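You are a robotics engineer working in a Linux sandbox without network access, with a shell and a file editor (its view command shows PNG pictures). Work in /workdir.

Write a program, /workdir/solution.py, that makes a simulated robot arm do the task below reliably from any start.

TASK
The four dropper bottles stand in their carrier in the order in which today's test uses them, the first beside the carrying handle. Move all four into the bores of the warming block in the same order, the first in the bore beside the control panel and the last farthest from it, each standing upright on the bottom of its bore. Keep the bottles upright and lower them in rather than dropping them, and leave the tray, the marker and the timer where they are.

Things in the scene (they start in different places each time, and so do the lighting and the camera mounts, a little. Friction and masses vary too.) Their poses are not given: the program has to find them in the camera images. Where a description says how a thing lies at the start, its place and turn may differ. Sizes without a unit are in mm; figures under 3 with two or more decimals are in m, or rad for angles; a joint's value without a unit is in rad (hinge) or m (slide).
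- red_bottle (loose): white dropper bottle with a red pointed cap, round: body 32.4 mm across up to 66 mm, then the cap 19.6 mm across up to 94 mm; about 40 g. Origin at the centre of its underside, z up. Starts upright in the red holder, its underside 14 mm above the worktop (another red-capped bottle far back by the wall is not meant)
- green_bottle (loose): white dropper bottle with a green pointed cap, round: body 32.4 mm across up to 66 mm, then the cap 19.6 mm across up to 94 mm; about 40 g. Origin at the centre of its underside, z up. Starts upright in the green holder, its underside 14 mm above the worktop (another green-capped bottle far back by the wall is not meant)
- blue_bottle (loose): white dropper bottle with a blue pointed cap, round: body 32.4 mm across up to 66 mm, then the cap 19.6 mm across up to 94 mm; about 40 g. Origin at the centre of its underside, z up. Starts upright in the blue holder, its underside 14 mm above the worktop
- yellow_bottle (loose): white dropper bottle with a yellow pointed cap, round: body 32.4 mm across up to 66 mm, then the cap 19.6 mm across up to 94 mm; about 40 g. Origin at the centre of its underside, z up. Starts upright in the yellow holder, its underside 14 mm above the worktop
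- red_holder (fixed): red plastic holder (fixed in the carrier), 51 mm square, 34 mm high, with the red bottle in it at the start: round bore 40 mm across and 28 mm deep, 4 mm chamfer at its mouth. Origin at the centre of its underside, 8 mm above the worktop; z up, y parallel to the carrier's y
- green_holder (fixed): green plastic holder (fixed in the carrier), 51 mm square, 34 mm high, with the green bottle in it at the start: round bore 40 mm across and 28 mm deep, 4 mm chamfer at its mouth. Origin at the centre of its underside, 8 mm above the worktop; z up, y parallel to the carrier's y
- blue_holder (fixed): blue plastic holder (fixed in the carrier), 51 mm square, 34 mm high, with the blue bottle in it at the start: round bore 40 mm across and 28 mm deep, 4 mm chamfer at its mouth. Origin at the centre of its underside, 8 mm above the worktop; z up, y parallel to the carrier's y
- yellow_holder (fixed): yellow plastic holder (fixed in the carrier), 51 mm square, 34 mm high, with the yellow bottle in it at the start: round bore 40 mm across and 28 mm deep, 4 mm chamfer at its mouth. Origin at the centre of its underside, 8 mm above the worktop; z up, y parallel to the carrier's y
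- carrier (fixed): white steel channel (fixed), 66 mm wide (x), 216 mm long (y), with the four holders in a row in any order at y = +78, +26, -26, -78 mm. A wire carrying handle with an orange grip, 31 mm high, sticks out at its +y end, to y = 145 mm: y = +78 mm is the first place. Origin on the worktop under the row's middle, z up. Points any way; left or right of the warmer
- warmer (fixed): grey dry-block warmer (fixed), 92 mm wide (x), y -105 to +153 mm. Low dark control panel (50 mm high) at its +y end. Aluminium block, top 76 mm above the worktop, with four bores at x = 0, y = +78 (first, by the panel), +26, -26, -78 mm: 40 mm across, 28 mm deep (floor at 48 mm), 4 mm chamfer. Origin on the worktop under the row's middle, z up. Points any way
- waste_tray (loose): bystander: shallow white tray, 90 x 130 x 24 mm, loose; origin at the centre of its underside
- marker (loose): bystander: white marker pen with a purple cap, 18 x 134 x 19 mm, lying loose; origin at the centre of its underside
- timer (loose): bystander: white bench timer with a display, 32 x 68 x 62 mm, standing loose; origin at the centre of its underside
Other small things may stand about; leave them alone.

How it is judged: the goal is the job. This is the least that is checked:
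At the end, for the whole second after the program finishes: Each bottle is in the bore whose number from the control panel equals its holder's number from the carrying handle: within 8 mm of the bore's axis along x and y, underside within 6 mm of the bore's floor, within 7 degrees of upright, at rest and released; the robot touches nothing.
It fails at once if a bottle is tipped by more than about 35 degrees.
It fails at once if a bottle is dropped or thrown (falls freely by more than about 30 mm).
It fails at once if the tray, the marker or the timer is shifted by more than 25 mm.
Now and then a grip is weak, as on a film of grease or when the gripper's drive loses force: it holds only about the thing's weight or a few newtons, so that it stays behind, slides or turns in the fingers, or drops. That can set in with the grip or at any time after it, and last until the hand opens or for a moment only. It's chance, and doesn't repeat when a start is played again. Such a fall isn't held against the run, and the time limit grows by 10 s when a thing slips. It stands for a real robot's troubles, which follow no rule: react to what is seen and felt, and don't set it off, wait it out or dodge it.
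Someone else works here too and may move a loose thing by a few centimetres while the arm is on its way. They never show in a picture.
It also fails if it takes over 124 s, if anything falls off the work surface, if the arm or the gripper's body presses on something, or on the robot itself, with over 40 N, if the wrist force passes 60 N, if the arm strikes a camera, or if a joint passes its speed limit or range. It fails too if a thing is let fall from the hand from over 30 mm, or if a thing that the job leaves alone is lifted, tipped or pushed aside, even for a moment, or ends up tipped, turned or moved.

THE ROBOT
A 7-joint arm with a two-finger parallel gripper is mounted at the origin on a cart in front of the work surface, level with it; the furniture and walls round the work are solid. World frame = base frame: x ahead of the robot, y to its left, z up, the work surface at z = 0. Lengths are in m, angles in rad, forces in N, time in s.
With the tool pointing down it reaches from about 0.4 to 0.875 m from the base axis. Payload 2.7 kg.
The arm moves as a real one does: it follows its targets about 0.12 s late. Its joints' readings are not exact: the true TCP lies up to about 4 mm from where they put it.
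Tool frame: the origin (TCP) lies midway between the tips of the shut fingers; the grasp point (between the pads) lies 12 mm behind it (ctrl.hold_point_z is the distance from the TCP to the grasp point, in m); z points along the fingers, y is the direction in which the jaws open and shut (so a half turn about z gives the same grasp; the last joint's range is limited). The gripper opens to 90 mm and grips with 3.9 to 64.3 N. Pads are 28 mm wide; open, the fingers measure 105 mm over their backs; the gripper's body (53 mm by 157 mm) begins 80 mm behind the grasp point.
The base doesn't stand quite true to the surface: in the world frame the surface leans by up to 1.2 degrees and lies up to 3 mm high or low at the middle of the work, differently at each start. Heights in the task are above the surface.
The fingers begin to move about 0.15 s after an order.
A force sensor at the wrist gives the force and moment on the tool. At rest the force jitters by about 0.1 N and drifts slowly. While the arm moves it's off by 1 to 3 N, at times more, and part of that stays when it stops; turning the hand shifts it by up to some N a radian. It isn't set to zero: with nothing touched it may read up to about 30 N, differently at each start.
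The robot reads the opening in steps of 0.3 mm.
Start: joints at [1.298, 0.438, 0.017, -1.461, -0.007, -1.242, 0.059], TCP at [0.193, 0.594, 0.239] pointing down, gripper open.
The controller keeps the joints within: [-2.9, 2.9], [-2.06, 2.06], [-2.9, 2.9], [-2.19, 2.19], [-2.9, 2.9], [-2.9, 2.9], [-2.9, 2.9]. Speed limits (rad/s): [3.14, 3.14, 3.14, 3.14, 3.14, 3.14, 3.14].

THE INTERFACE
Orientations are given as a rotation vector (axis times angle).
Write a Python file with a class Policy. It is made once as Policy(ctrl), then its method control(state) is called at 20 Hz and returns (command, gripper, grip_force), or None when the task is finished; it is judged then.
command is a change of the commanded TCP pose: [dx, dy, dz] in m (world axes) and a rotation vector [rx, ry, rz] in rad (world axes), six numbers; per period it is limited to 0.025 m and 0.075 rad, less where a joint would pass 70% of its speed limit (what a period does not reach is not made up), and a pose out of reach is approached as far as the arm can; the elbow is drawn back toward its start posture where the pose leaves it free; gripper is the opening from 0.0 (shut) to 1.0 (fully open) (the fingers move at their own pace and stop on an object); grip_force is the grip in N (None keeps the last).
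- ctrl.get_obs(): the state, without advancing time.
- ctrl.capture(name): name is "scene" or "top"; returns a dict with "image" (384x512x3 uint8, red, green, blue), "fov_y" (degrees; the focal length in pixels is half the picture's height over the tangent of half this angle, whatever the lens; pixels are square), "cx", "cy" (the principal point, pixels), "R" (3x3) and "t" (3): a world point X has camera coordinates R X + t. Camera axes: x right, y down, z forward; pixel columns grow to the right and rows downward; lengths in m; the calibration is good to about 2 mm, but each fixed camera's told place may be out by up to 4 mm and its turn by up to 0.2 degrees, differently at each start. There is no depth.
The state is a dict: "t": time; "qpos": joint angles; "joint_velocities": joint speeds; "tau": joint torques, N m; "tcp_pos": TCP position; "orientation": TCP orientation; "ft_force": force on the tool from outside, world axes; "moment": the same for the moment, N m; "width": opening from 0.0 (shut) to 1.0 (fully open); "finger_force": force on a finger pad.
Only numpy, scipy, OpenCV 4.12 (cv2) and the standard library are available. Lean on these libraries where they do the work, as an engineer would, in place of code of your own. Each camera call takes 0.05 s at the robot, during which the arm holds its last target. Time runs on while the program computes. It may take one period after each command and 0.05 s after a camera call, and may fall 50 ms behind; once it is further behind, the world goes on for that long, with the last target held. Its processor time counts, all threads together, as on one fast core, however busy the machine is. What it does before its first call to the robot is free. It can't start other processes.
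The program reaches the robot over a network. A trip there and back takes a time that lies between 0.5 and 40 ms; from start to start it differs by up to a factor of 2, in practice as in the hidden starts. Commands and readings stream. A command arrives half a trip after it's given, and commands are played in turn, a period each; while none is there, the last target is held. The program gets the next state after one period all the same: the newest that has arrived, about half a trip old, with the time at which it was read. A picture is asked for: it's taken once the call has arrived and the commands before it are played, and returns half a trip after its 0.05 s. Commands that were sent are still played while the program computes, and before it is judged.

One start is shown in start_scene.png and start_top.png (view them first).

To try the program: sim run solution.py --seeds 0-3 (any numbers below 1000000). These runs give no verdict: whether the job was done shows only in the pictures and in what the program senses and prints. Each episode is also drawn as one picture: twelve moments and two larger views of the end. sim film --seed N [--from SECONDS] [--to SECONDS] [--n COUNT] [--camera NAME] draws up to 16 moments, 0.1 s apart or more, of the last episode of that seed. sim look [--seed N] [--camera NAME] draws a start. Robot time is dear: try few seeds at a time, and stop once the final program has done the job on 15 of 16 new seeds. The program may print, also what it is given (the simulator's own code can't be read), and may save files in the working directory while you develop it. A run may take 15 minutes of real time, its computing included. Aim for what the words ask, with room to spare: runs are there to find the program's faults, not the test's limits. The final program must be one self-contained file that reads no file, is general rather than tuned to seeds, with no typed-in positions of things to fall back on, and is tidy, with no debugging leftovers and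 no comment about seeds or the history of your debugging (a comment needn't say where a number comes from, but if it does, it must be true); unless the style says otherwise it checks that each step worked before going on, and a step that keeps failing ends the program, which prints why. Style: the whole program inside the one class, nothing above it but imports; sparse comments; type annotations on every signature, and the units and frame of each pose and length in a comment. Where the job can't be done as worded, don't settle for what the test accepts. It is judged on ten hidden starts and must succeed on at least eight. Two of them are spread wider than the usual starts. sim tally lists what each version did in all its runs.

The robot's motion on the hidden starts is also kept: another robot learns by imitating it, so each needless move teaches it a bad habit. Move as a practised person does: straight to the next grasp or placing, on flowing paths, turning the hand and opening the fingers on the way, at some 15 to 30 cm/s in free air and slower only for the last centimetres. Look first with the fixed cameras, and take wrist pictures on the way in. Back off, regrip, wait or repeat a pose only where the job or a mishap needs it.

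View /workdir/start_scene.png

View /workdir/start_top.png

```bash
cd /workdir; ls -la; sim --help; sim run --help; sim look --help; sim film --help; nproc; python3 -c "import numpy, scipy, cv2; print(numpy.__version__, scipy.__version__, cv2.__version__)"
```

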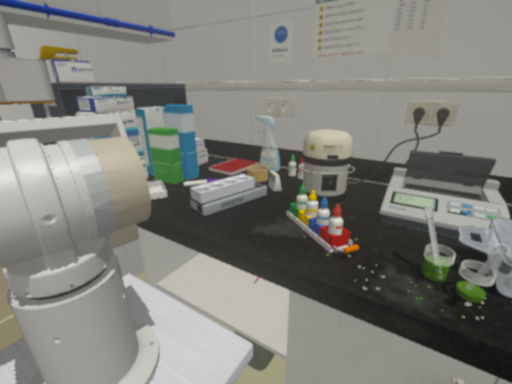

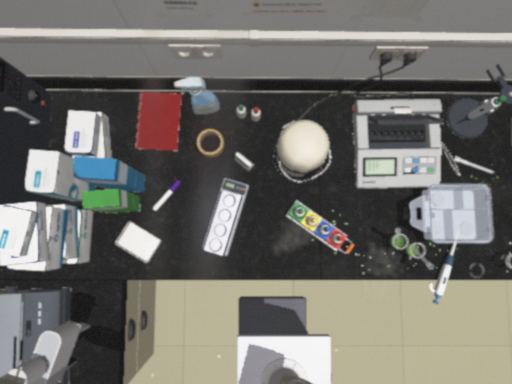

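```text
total 500
drwxr-xr-x  3 agent agent   4096 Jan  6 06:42 .
drwxr-xr-x 23 root  root    4096 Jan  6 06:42 ..
drwxr-xr-x  2 agent agent   4096 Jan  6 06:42 pics
-rw-r--r--  1 agent agent 223410 Jan  1  1970 start_scene.png
-rw-r--r--  1 agent agent 273080 Jan  1  1970 start_top.png
usage: sim [-h] {run,look,film,tally} ...

positional arguments:
  {run,look,film,tally}

options:
  -h, --help            show this help message and exit
usage: sim run [-h] [--seeds SEEDS] [--film] program

positional arguments:
  program

options:
  -h, --help     show this help message and exit
  --seeds SEEDS
  --film
usage: sim look [-h] [--seed SEED] [--camera CAMERA]

options:
  -h, --help       show this help message and exit
  --seed SEED
  --camera CAMERA
usage: sim film [-h] [--seed SEED] [--from START] [--to STOP] [--n N]
                [--camera CAMERA]

options:
  -h, --help       show this help message and exit
  --seed SEED
  --from START
  --to STOP
  --n N
  --camera CAMERA
4
2.3.5 1.16.1 4.12.0
```

```bash
cd /workdir; mkdir -p data; cat > grab.py <<'E'
import numpy as np, pickle, time, os
class Policy:
    def __init__(self, ctrl):
        self.c=ctrl
        print([a for a in dir(ctrl) if not a.startswith('_')], ctrl.hold_point_z)
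        d={n:[ctrl.capture(n) for _ in range(3)] for n in ('scene','top')}
        d['obs']=ctrl.get_obs()
        print(d['obs'])
        for n in ('scene','top'):
            print({k:v for k,v in d[n][0].items() if k!='image'})
        k=len(os.listdir('/workdir/data'))
        pickle.dump(d,open('/workdir/data/g_%d.pkl'%int(abs(d['obs']['ft_force'][0])*1e6),'wb'))
        print('file',int(abs(d['obs']['ft_force'][0])*1e6))
    def control(self,s): return None
E
time sim run grab.py --seeds 0-1; ls data pics; sim tally
```

```text
seed 0: ran (1.73 s)
  peaks (forces smoothed over 0.04 s; joint_speed as a share of its limit): {'wrist_N': 0.02, 'joint_speed': 0.0}
  printed:
    ['PlanningError', 'capture', 'get_obs', 'hold_point_z'] 0.0115
    {'t': 0.425, 'qpos': array([ 1.29810532,  0.43930675,  0.01656851, -1.46225136, -0.0072686 ,
           -1.24179697,  0.05850182]), 'joint_velocities': array([ 3.49654630e-04, -7.21771163e-04, -8.20303018e-04, -3.88848559e-04,
            2.65168715e-04,  3.17156576e-04, -7.19021894e-05]), 'tau': array([ -0.10508009, -28.95877389,  -1.07439907,  17.04211447,
            -0.54886498,  -0.03488073,   0.07607471]), 'tcp_pos': array([0.19275499, 0.5941016 , 0.23759439]), 'orientation': array([ 2.54053833e+00,  1.84643475e+00, -2.23636602e-03]), 'ft_force': array([  5.88428285,  11.32962937, -18.97518502]), 'moment': array([ 0.28020499, -0.36034775, -0.1219476 ]), 'finger_force': 0.0, 'width': 1.0008928571428573}
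    {'fov_y': 71.86337660364107, 'cx': 259.31429304782034, 'cy': 192.2405684208158, 'R': array([[ 0.50858075, -0.86012133, -0.03920344],
           [-0.30562572, -0.13777191, -0.94213153],
           [ 0.8049463 ,  0.49113154, -0.33294334]]), 't': array([-0.22787572,  0.24365864,  0.33892415])}
    {'fov_y': 52.85266186520368, 'cx': 255.9528393472803, 'cy': 193.74491335478623, 'R': array([[ 0.00408907, -0.99994953, -0.00917743],
           [-0.99556342, -0.00320806, -0.0940382 ],
           [ 0.09400401,  0.00952124, -0.99552629]]), 't': array([0.12780644, 0.64428456, 1.29857035])}
    file 5884282
seed 1: ran (1.79 s)
  peaks (forces smoothed over 0.04 s; joint_speed as a share of its limit): {'wrist_N': 0.02, 'joint_speed': 0.0}
  printed:
    ['PlanningError', 'capture', 'get_obs', 'hold_point_z'] 0.0115
    {'t': 0.475, 'qpos': array([ 1.29811801,  0.43925794,  0.01657208, -1.46224954, -0.00725952,
           -1.24180865,  0.0585008 ]), 'joint_velocities': array([ 3.34581764e-05,  5.79860583e-04, -1.81361946e-04, -6.17968918e-04,
            1.09594751e-03, -4.38728281e-04, -8.87216059e-04]), 'tau': array([-4.91472911e-01, -4.03613495e+01, -1.30430042e+00,  1.73185295e+01,
           -5.88963013e-01,  3.30929610e-02,  5.51944269e-03]), 'tcp_pos': array([0.1927423 , 0.59410357, 0.23762508]), 'orientation': array([ 2.54055122e+00,  1.84647126e+00, -2.19828853e-03]), 'ft_force': array([  1.65164232, -10.92742114,  -4.99860914]), 'moment': array([-0.11912056,  0.03936266, -0.12607308]), 'finger_force': 0.0, 'width': 1.0008928571428573}
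    {'fov_y': 71.86337660364107, 'cx': 259.31429304782034, 'cy': 192.2405684208158, 'R': array([[ 0.51444554, -0.85744758, -0.01137703],
           [-0.30845322, -0.17265179, -0.93543999],
           [ 0.80012649,  0.48474221, -0.35330241]]), 't': array([-0.22755242,  0.25721657,  0.32236924])}
    {'fov_y': 52.85266186520368, 'cx': 255.9528393472803, 'cy': 193.74491335478623, 'R': array([[-0.01922553, -0.99978304,  0.00801535],
           [-0.99840422,  0.01877203, -0.05326004],
           [ 0.05309802, -0.00902651, -0.99854851]]), 't': array([0.12220203, 0.61171358, 1.32064349])}
    file 1651642
2 run
data:
g_1651642.pkl
g_5884282.pkl

pics:
version 1, grab.py: 2 runs, on seeds 0-1; peak wrist force 0 N, highest fall 0 mm, largest shift of a thing to be left alone 1 mm
The program as it stands hasn't run.

real	0m14.531s
user	0m0.035s
sys	0m0.004s
```

```bash
cd /workdir; sim run grab.py --seeds 2-13 | grep -E "^seed|file" | paste - - | tee log.txt; mv data/g_5884282.pkl data/s0.pkl; mv data/g_1651642.pkl data/s1.pkl
awk '{gsub(":","",$2); print "mv data/g_"$NF".pkl data/s"$2".pkl"}' log.txt | sh; ls data pics; sim look --seed 0 --camera top
cat > view.py <<'E'
import pickle,cv2,numpy as np,sys
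for n in ('top','scene'):
    ims=[]
    for s in range(12):
        d=pickle.load(open(f'data/s{s}.pkl','rb'))
        im=d[n][0]['image'][...,::-1]
        im=im[130:290,130:400] if n=='top' else im[130:290,140:410]
        ims.append(cv2.resize(im,None,fx=2,fy=2,interpolation=cv2.INTER_CUBIC))
    cv2.imwrite(f'm_{n}.png',np.vstack([np.hstack(ims[i:i+3]) for i in range(0,12,3)]))
E
python3 view.py
```

View /workdir/m_top.png

View /workdir/m_scene.png

```text
seed 2: ran (1.72 s)	    file 525257
seed 3: ran (1.73 s)	    file 5367236
seed 4: ran (1.71 s)	    file 13453202
seed 5: ran (1.8 s)	    file 2437446
seed 6: ran (1.78 s)	    file 6121401
seed 7: ran (1.72 s)	    file 3263941
seed 8: ran (1.76 s)	    file 234197
seed 9: ran (1.71 s)	    file 6104603
seed 10: ran (1.81 s)	    file 4191883
seed 11: ran (1.78 s)	    file 9064248
seed 12: ran (1.77 s)	    file 4742980
seed 13: ran (1.72 s)	    file 2987390
data:
s0.pkl
s1.pkl
s10.pkl
s11.pkl
s12.pkl
s13.pkl
s2.pkl
s3.pkl
s4.pkl
s5.pkl
s6.pkl
s7.pkl
s8.pkl
s9.pkl

pics:
picture: /workdir/pics/look_1.png
```

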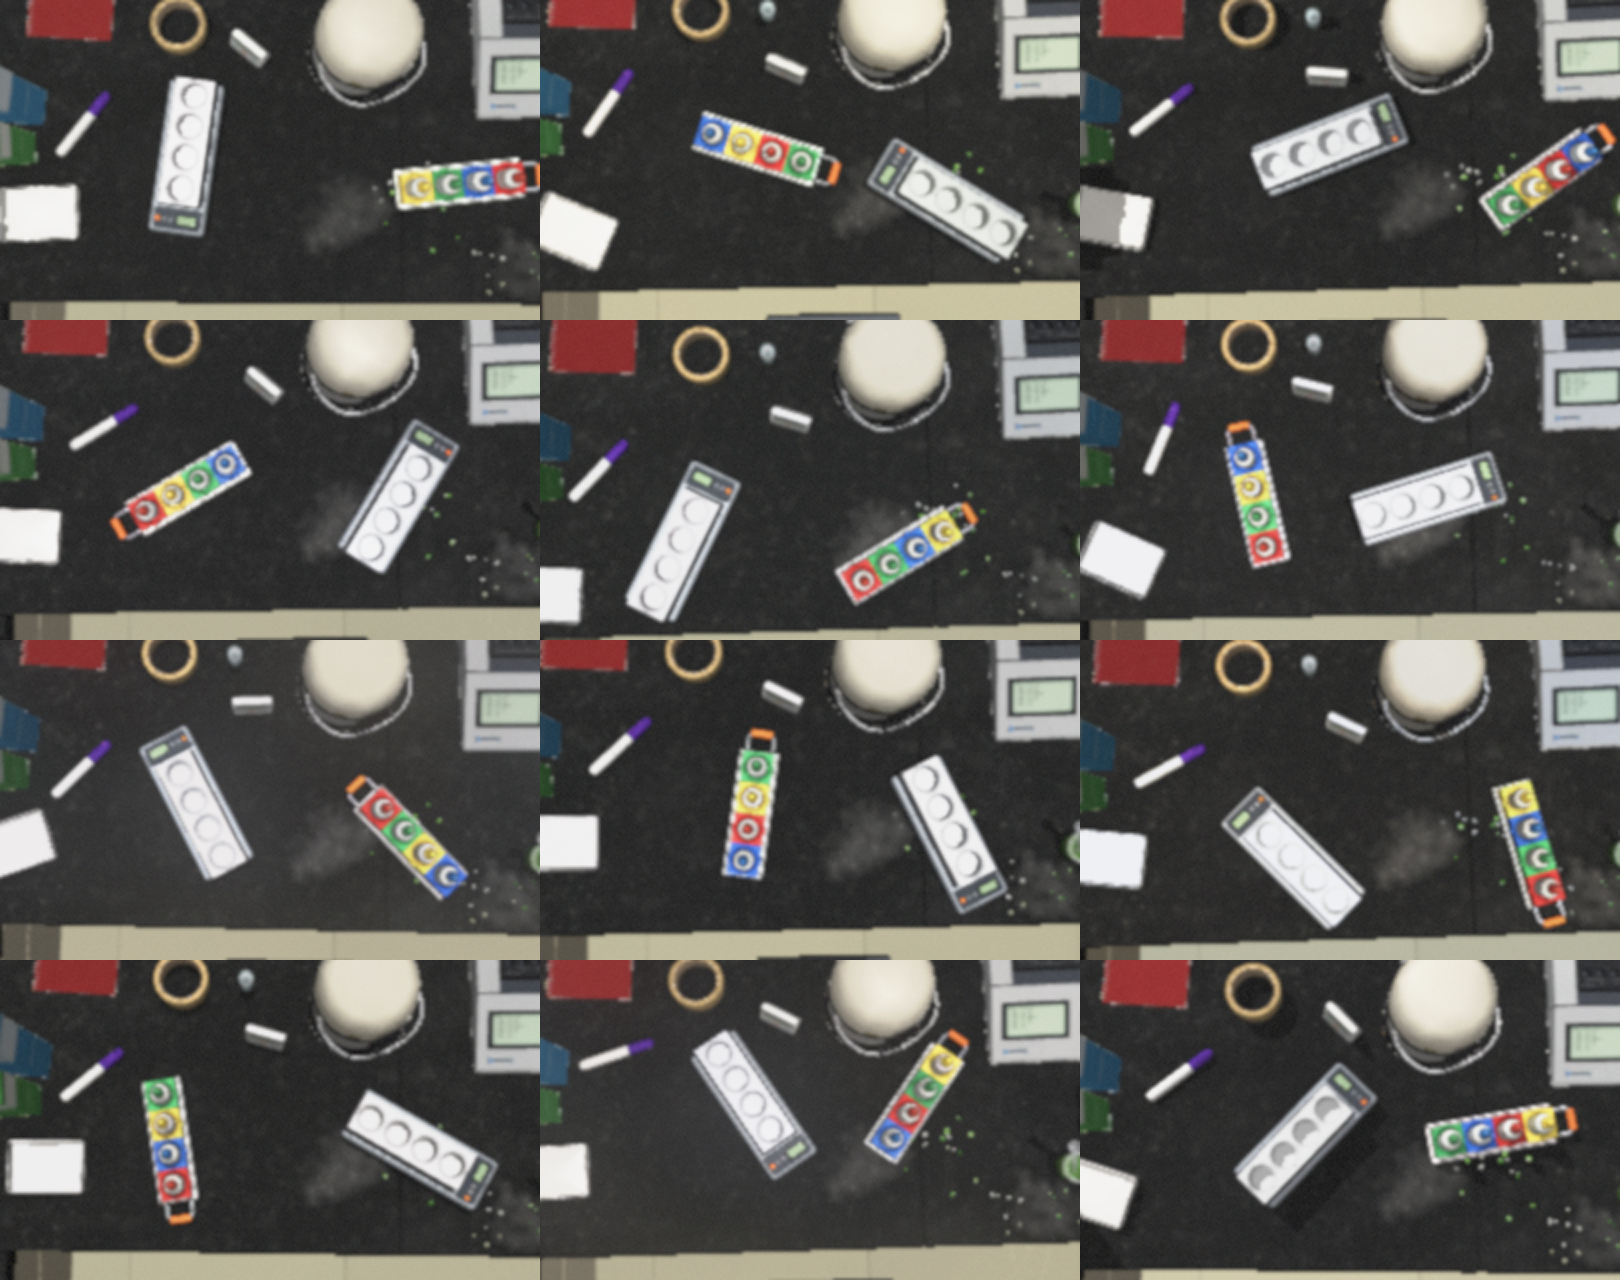

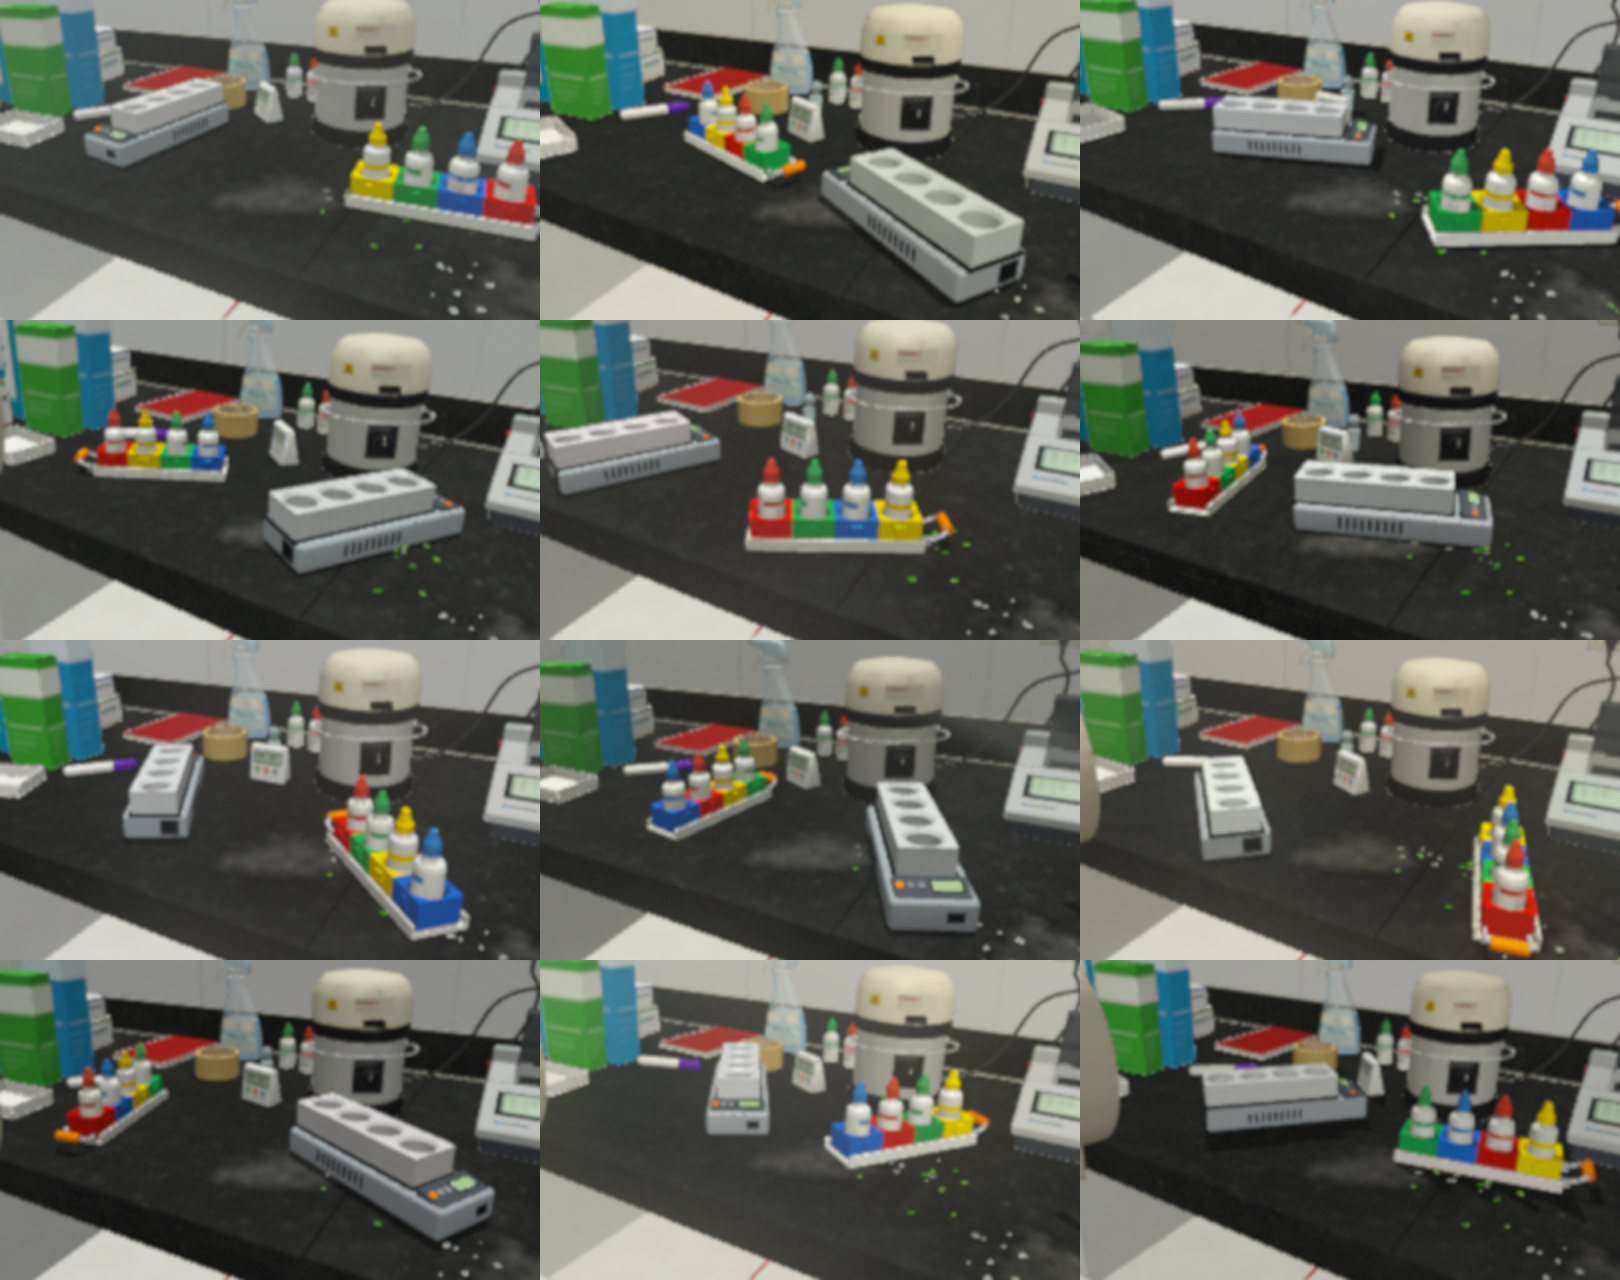

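```bash
cd /workdir; cat > v2.py <<'E'
import pickle,cv2,numpy as np,sys
def L(s,n):
    d=pickle.load(open(f'data/s{s}.pkl','rb'));return np.mean([c['image'][...,::-1] for c in d[n]],0).astype(np.uint8),d
for s in range(14):
    _,d=L(s,'top')
    print(s,[(-d[n][0]['R'].T@d[n][0]['t']).round(3) for n in('top','scene')], [np.std(d[n][0]['image'].astype(float)-d[n][1]['image']).round(2) for n in ('top','scene')],d['top'][0]['fov_y'],d['top'][0]['cx'])
cv2.imwrite('a.png',np.vstack([cv2.resize(L(4,n)[0],None,fx=2.5,fy=2.5,interpolation=cv2.INTER_CUBIC) for n in('top','scene')]))
z=lambda im:cv2.resize(im,None,fx=8,fy=8,interpolation=cv2.INTER_CUBIC)
cv2.imwrite('b.png',np.vstack([z(L(4,'scene')[0][165:255,135:355]),z(L(5,'scene')[0][165:255,160:380])]))
cv2.imwrite('c.png',np.vstack([z(L(4,'top')[0][195:285,160:380]),z(L(5,'top')[0][175:265,160:380])]))
E
python3 v2.py
```

View /workdir/a.png

View /workdir/b.png

View /workdir/c.png

```text
0 [array([0.519, 0.118, 1.355]), array([-0.082, -0.329,  0.333])] [np.float64(1.85), np.float64(0.79)] 52.85266186520368 255.9528393472803
1 [array([0.543, 0.123, 1.35 ]), array([-0.062, -0.307,  0.352])] [np.float64(1.8), np.float64(0.86)] 52.85266186520368 255.9528393472803
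2 [array([0.5  , 0.095, 1.374]), array([-0.088, -0.332,  0.337])] [np.float64(1.92), np.float64(0.86)] 52.85266186520368 255.9528393472803
3 [array([0.493, 0.106, 1.366]), array([-0.084, -0.318,  0.331])] [np.float64(1.88), np.float64(0.89)] 52.85266186520368 255.9528393472803
4 [array([0.538, 0.124, 1.35 ]), array([-0.067, -0.303,  0.373])] [np.float64(1.91), np.float64(0.85)] 52.85266186520368 255.9528393472803
5 [array([0.497, 0.097, 1.375]), array([-0.077, -0.304,  0.33 ])] [np.float64(1.87), np.float64(0.96)] 52.85266186520368 255.9528393472803
6 [array([0.524, 0.096, 1.379]), array([-0.06 , -0.3  ,  0.372])] [np.float64(1.76), np.float64(0.86)] 52.85266186520368 255.9528393472803
7 [array([0.51 , 0.109, 1.345]), array([-0.099, -0.325,  0.321])] [np.float64(1.96), np.float64(0.9)] 52.85266186520368 255.9528393472803
8 [array([0.505, 0.13 , 1.366]), array([-0.096, -0.306,  0.362])] [np.float64(1.91), np.float64(0.8)] 52.85266186520368 255.9528393472803
9 [array([0.511, 0.124, 1.373]), array([-0.08 , -0.292,  0.349])] [np.float64(1.99), np.float64(0.97)] 52.85266186520368 255.9528393472803
10 [array([0.527, 0.107, 1.382]), array([-0.091, -0.308,  0.343])] [np.float64(1.74), np.float64(0.78)] 52.85266186520368 255.9528393472803
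11 [array([0.488, 0.128, 1.342]), array([-0.098, -0.3  ,  0.352])] [np.float64(1.9), np.float64(0.94)] 52.85266186520368 255.9528393472803
12 [array([0.484, 0.125, 1.378]), array([-0.071, -0.308,  0.349])] [np.float64(1.95), np.float64(0.99)] 52.85266186520368 255.9528393472803
13 [array([0.536, 0.098, 1.355]), array([-0.073, -0.311,  0.345])] [np.float64(1.72), np.float64(0.9)] 52.85266186520368 255.9528393472803
```

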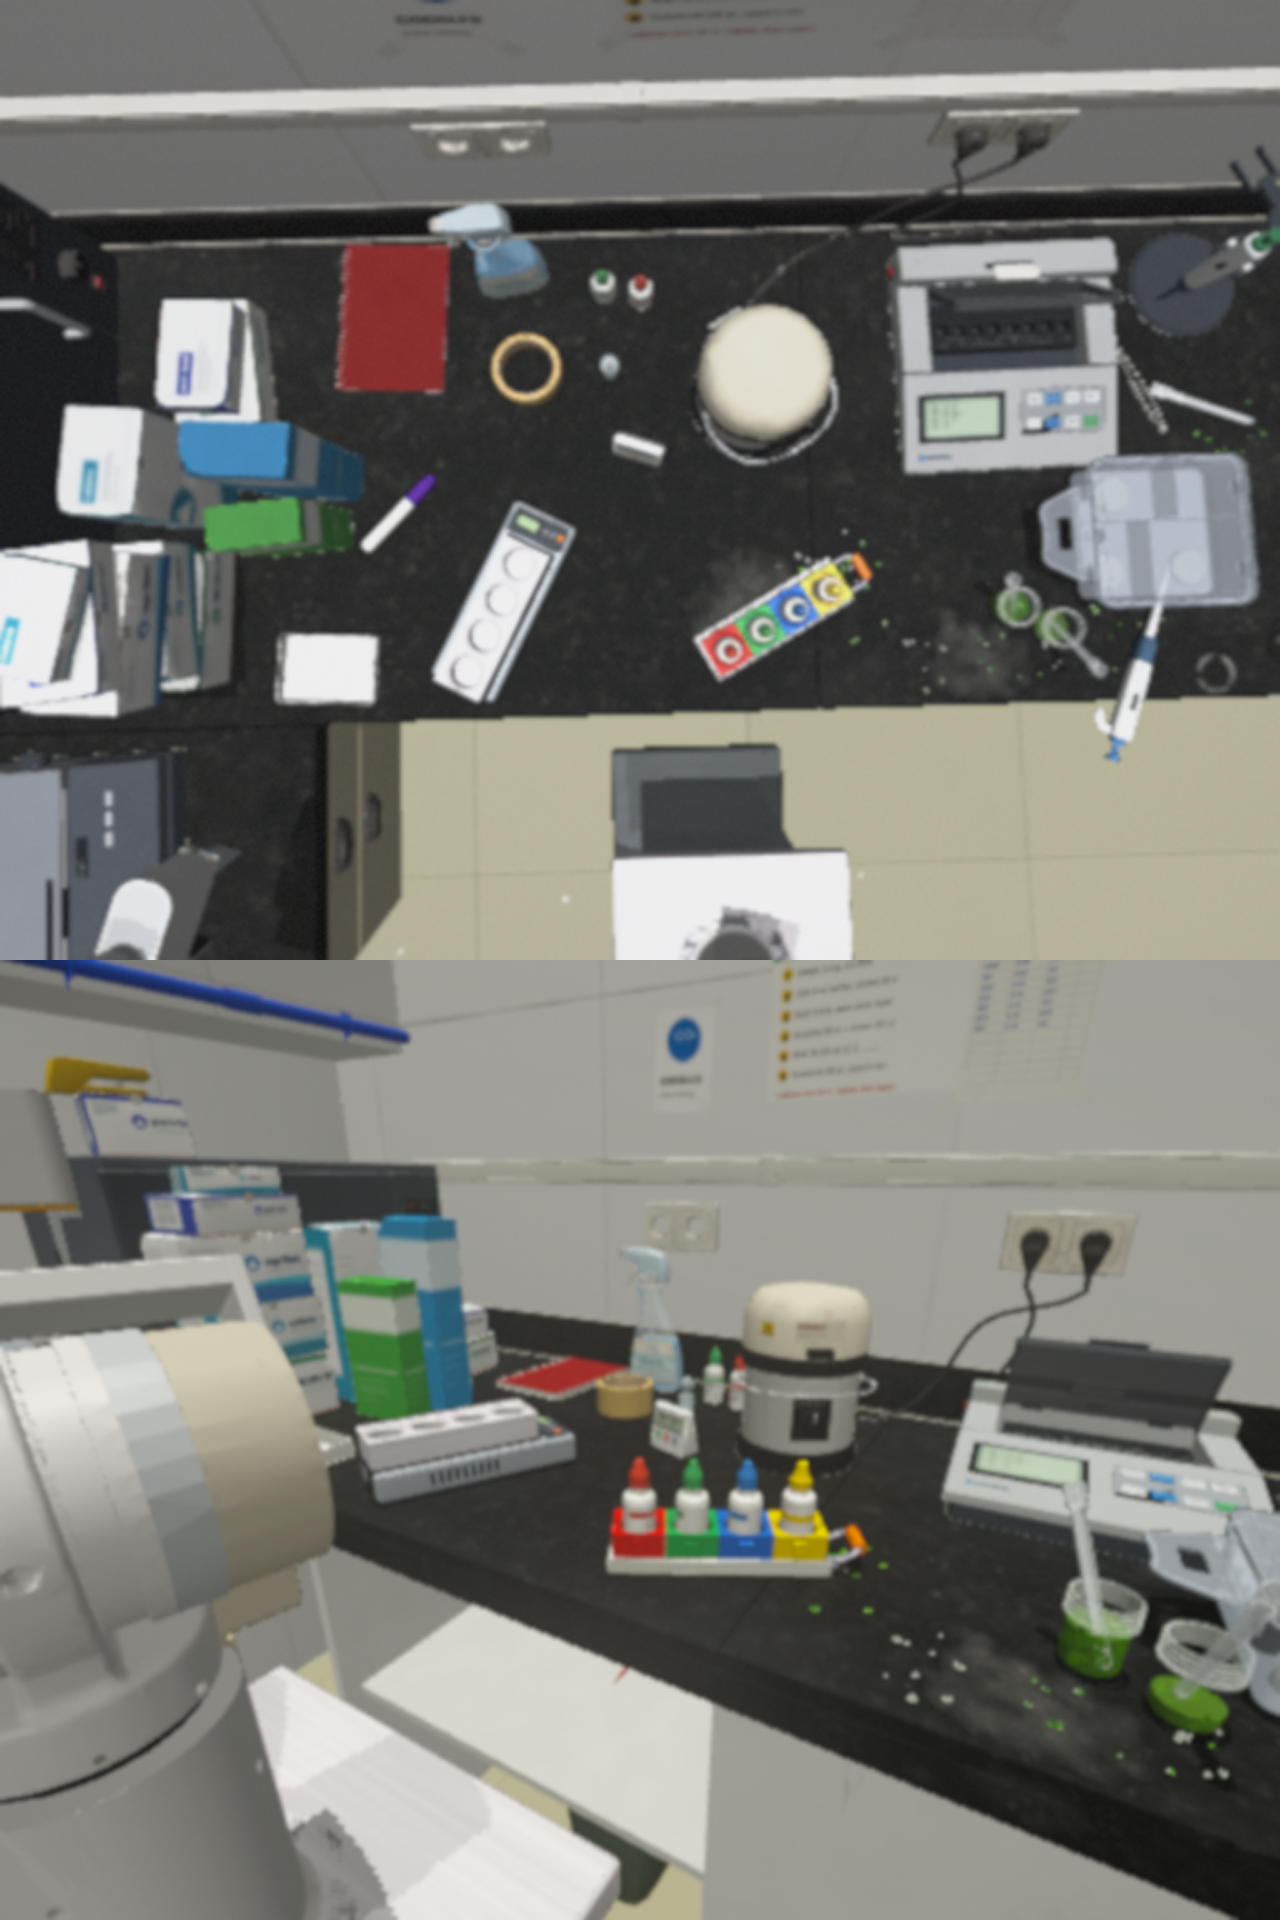

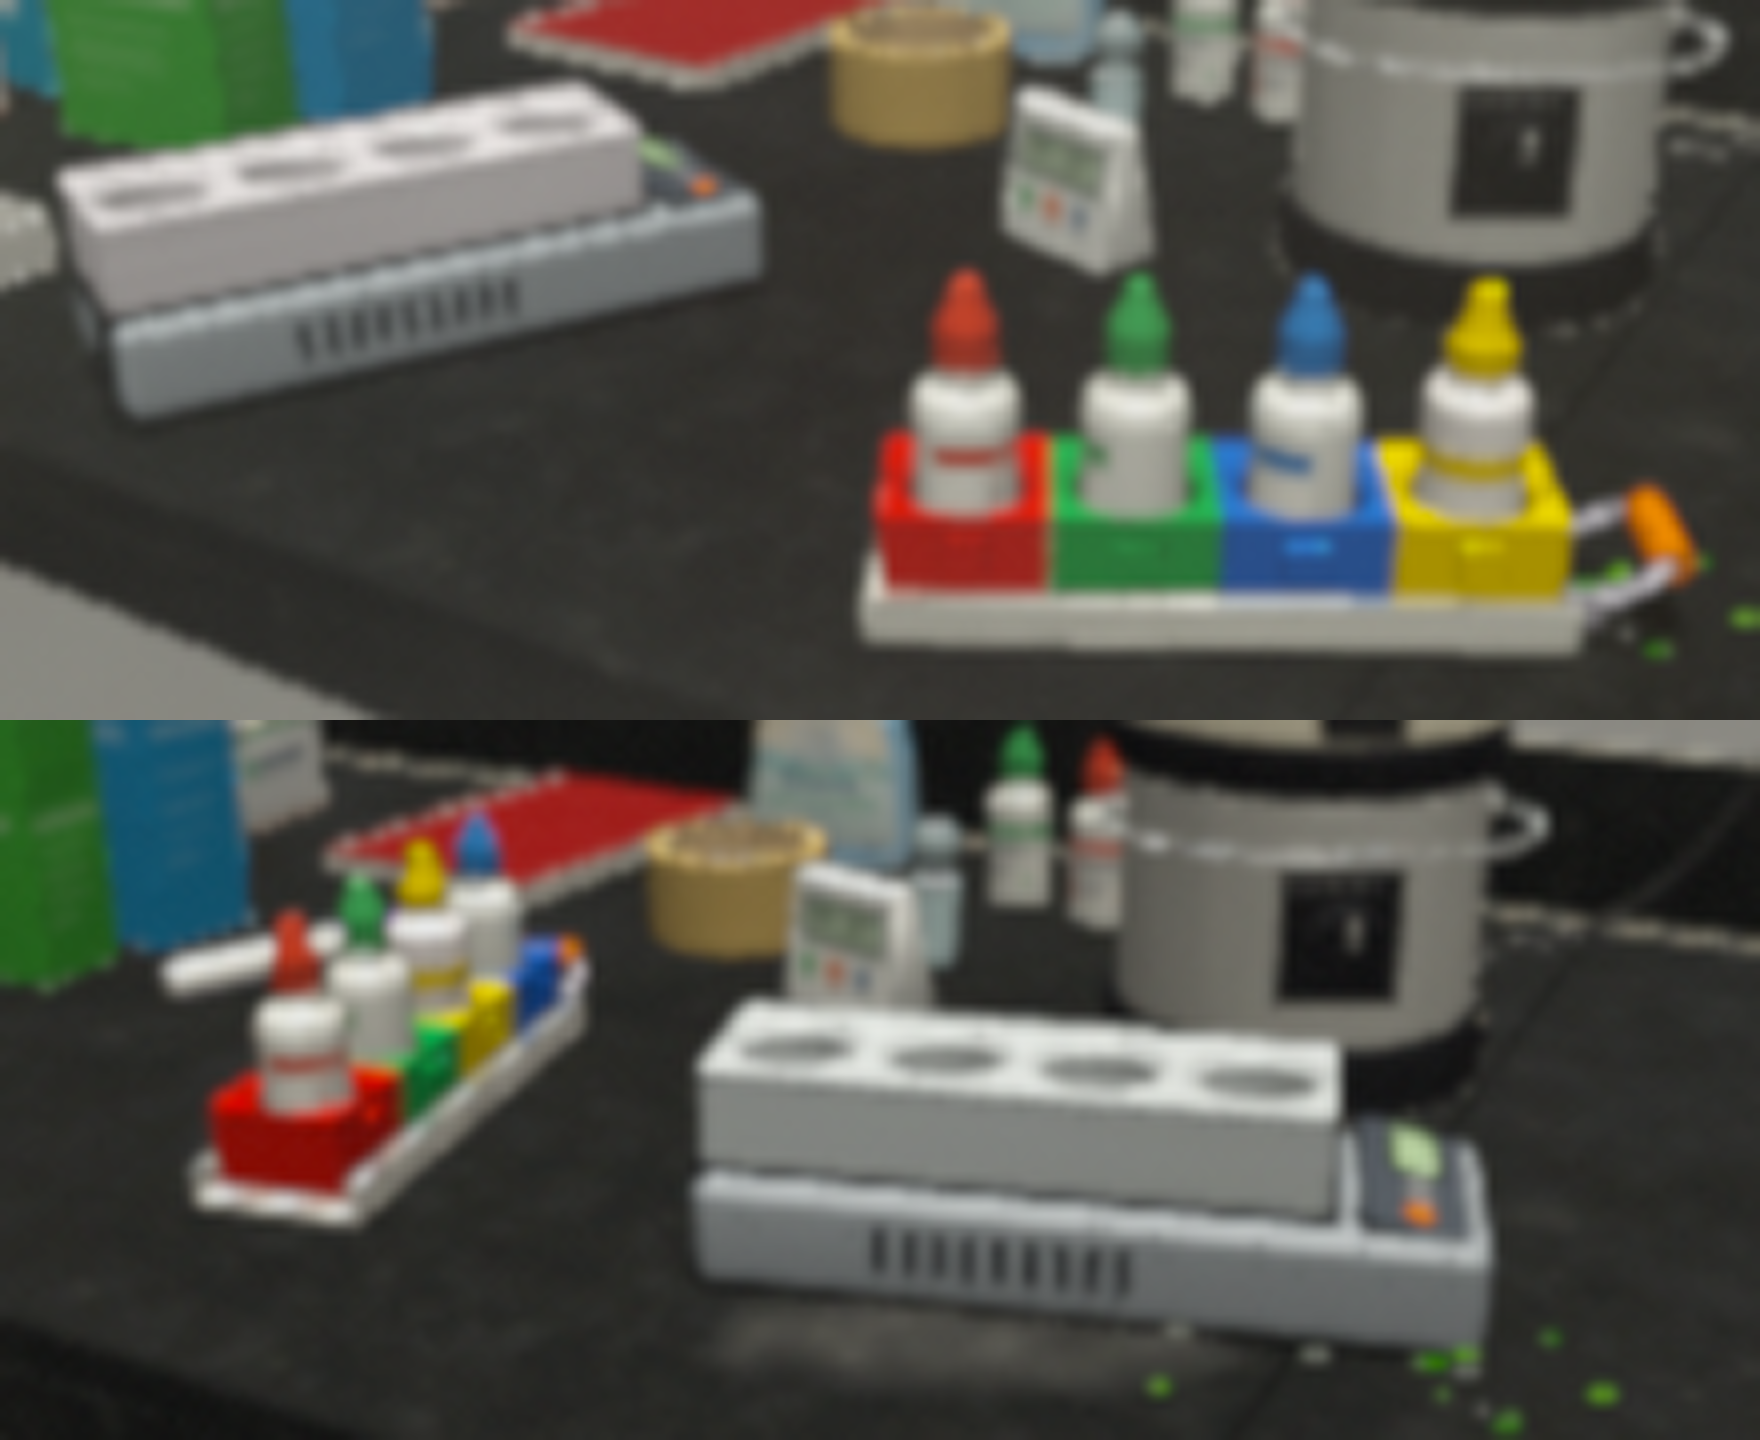

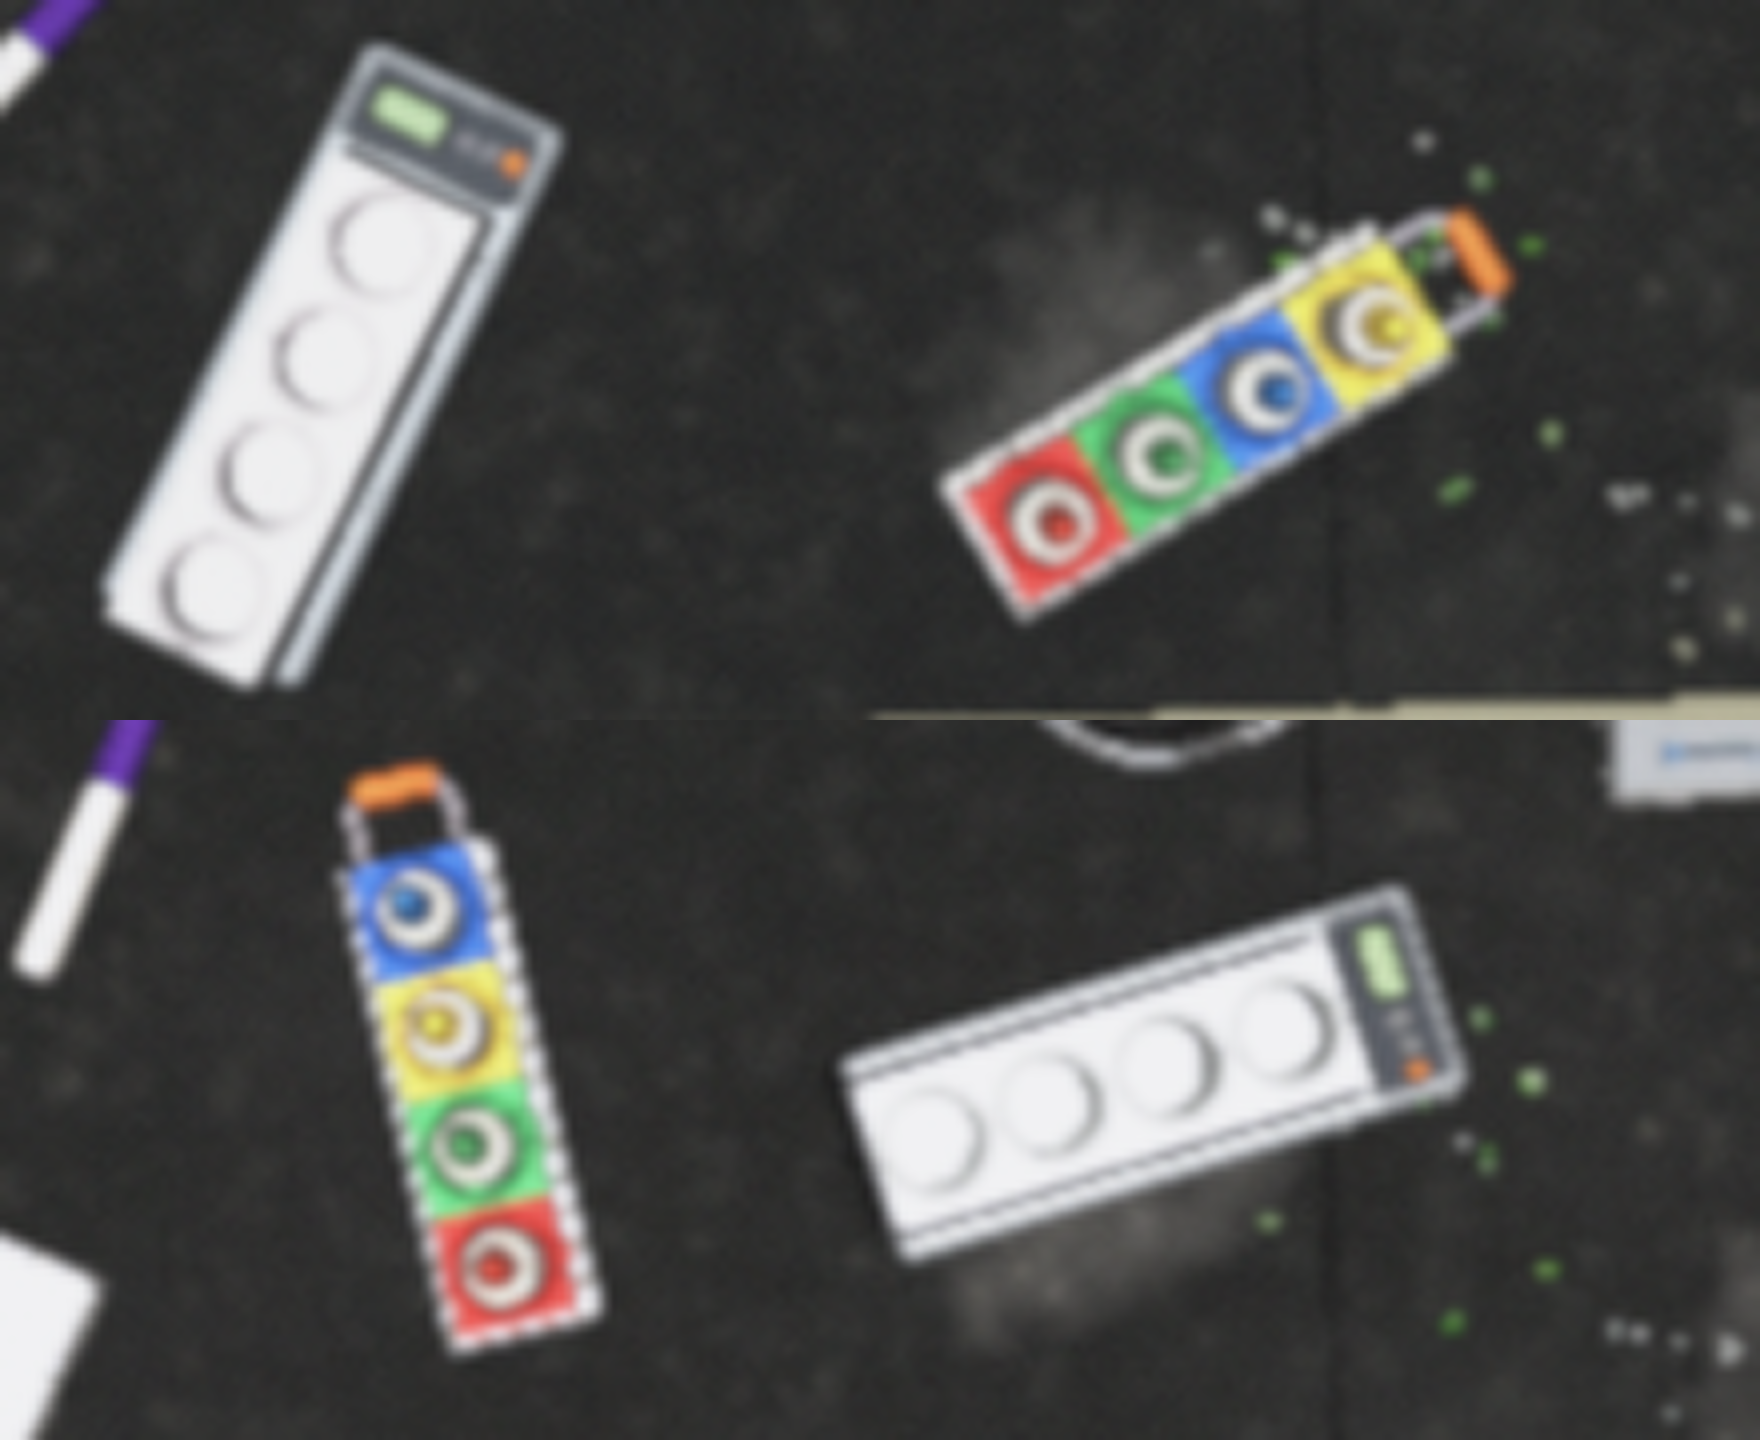

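```bash
cd /workdir; python3 -c "
import cv2;print(cv2.imread('pics/look_1.png').shape)"; sim look --seed 0 --camera foo
cat > v3.py <<'E'
import pickle,cv2,numpy as np
def bp(c,u,v,z):
    f=192/np.tan(np.radians(c['fov_y']/2)); o=-c['R'].T@c['t']; d=c['R'].T@np.array([(u-c['cx'])/f,(v-c['cy'])/f,1]); return o+d*(z-o[2])/d[2]
def pj(c,X):
    f=192/np.tan(np.radians(c['fov_y']/2)); p=X@c['R'].T+c['t']; return p[...,:2]/p[...,2:]*f+[c['cx'],c['cy']]
d=pickle.load(open('data/s4.pkl','rb')); T=d['top'][0]; S=d['scene'][0]
def tri(a,b):
    best=min(np.arange(0,.5,.001),key=lambda z:np.linalg.norm(pj(S,bp(T,*a,z))-b)); return bp(T,*a,best).round(3),np.linalg.norm(pj(S,bp(T,*a,best))-b).round(1)
print('dome',tri((766/2.5,370/2.5),(808/2.5,(1287-960)/2.5)))
print('green',tri((300/2.5,545/2.5),(382/2.5,(1285-960)/2.5)),tri((300/2.5,500/2.5),(415/2.5,(1281-960)/2.5)))
print('blue',tri((293/2.5,476/2.5),(420/2.5,(1220-960)/2.5)))
print(bp(T,700/2.5,370/2.5,.19),bp(T,832/2.5,370/2.5,.19),bp(T,766/2.5,438/2.5,.19),bp(T,766/2.5,715/2.5,0),bp(T,905/2.5,470/2.5,0.05),bp(T,1015/2.5,600/2.5,0.05))
E
python3 v3.py
```

```text
(384, 512, 3)
dome (array([ 0.763, -0.042,  0.233]), np.float64(2.3))
green (array([0.576, 0.509, 0.216]), np.float64(1.9)) (array([0.628, 0.51 , 0.215]), np.float64(0.2))
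blue (array([0.648, 0.488, 0.301]), np.float64(3.5))
[0.77440185 0.03226055 0.19      ] [ 0.76965556 -0.12889695  0.19      ] [ 0.68851167 -0.04470585  0.19      ] [ 0.32903403 -0.05603172  0.        ] [ 0.65723336 -0.2520002   0.05      ] [ 0.47751303 -0.39042652  0.05      ]
refused: cameras: scene, top
```

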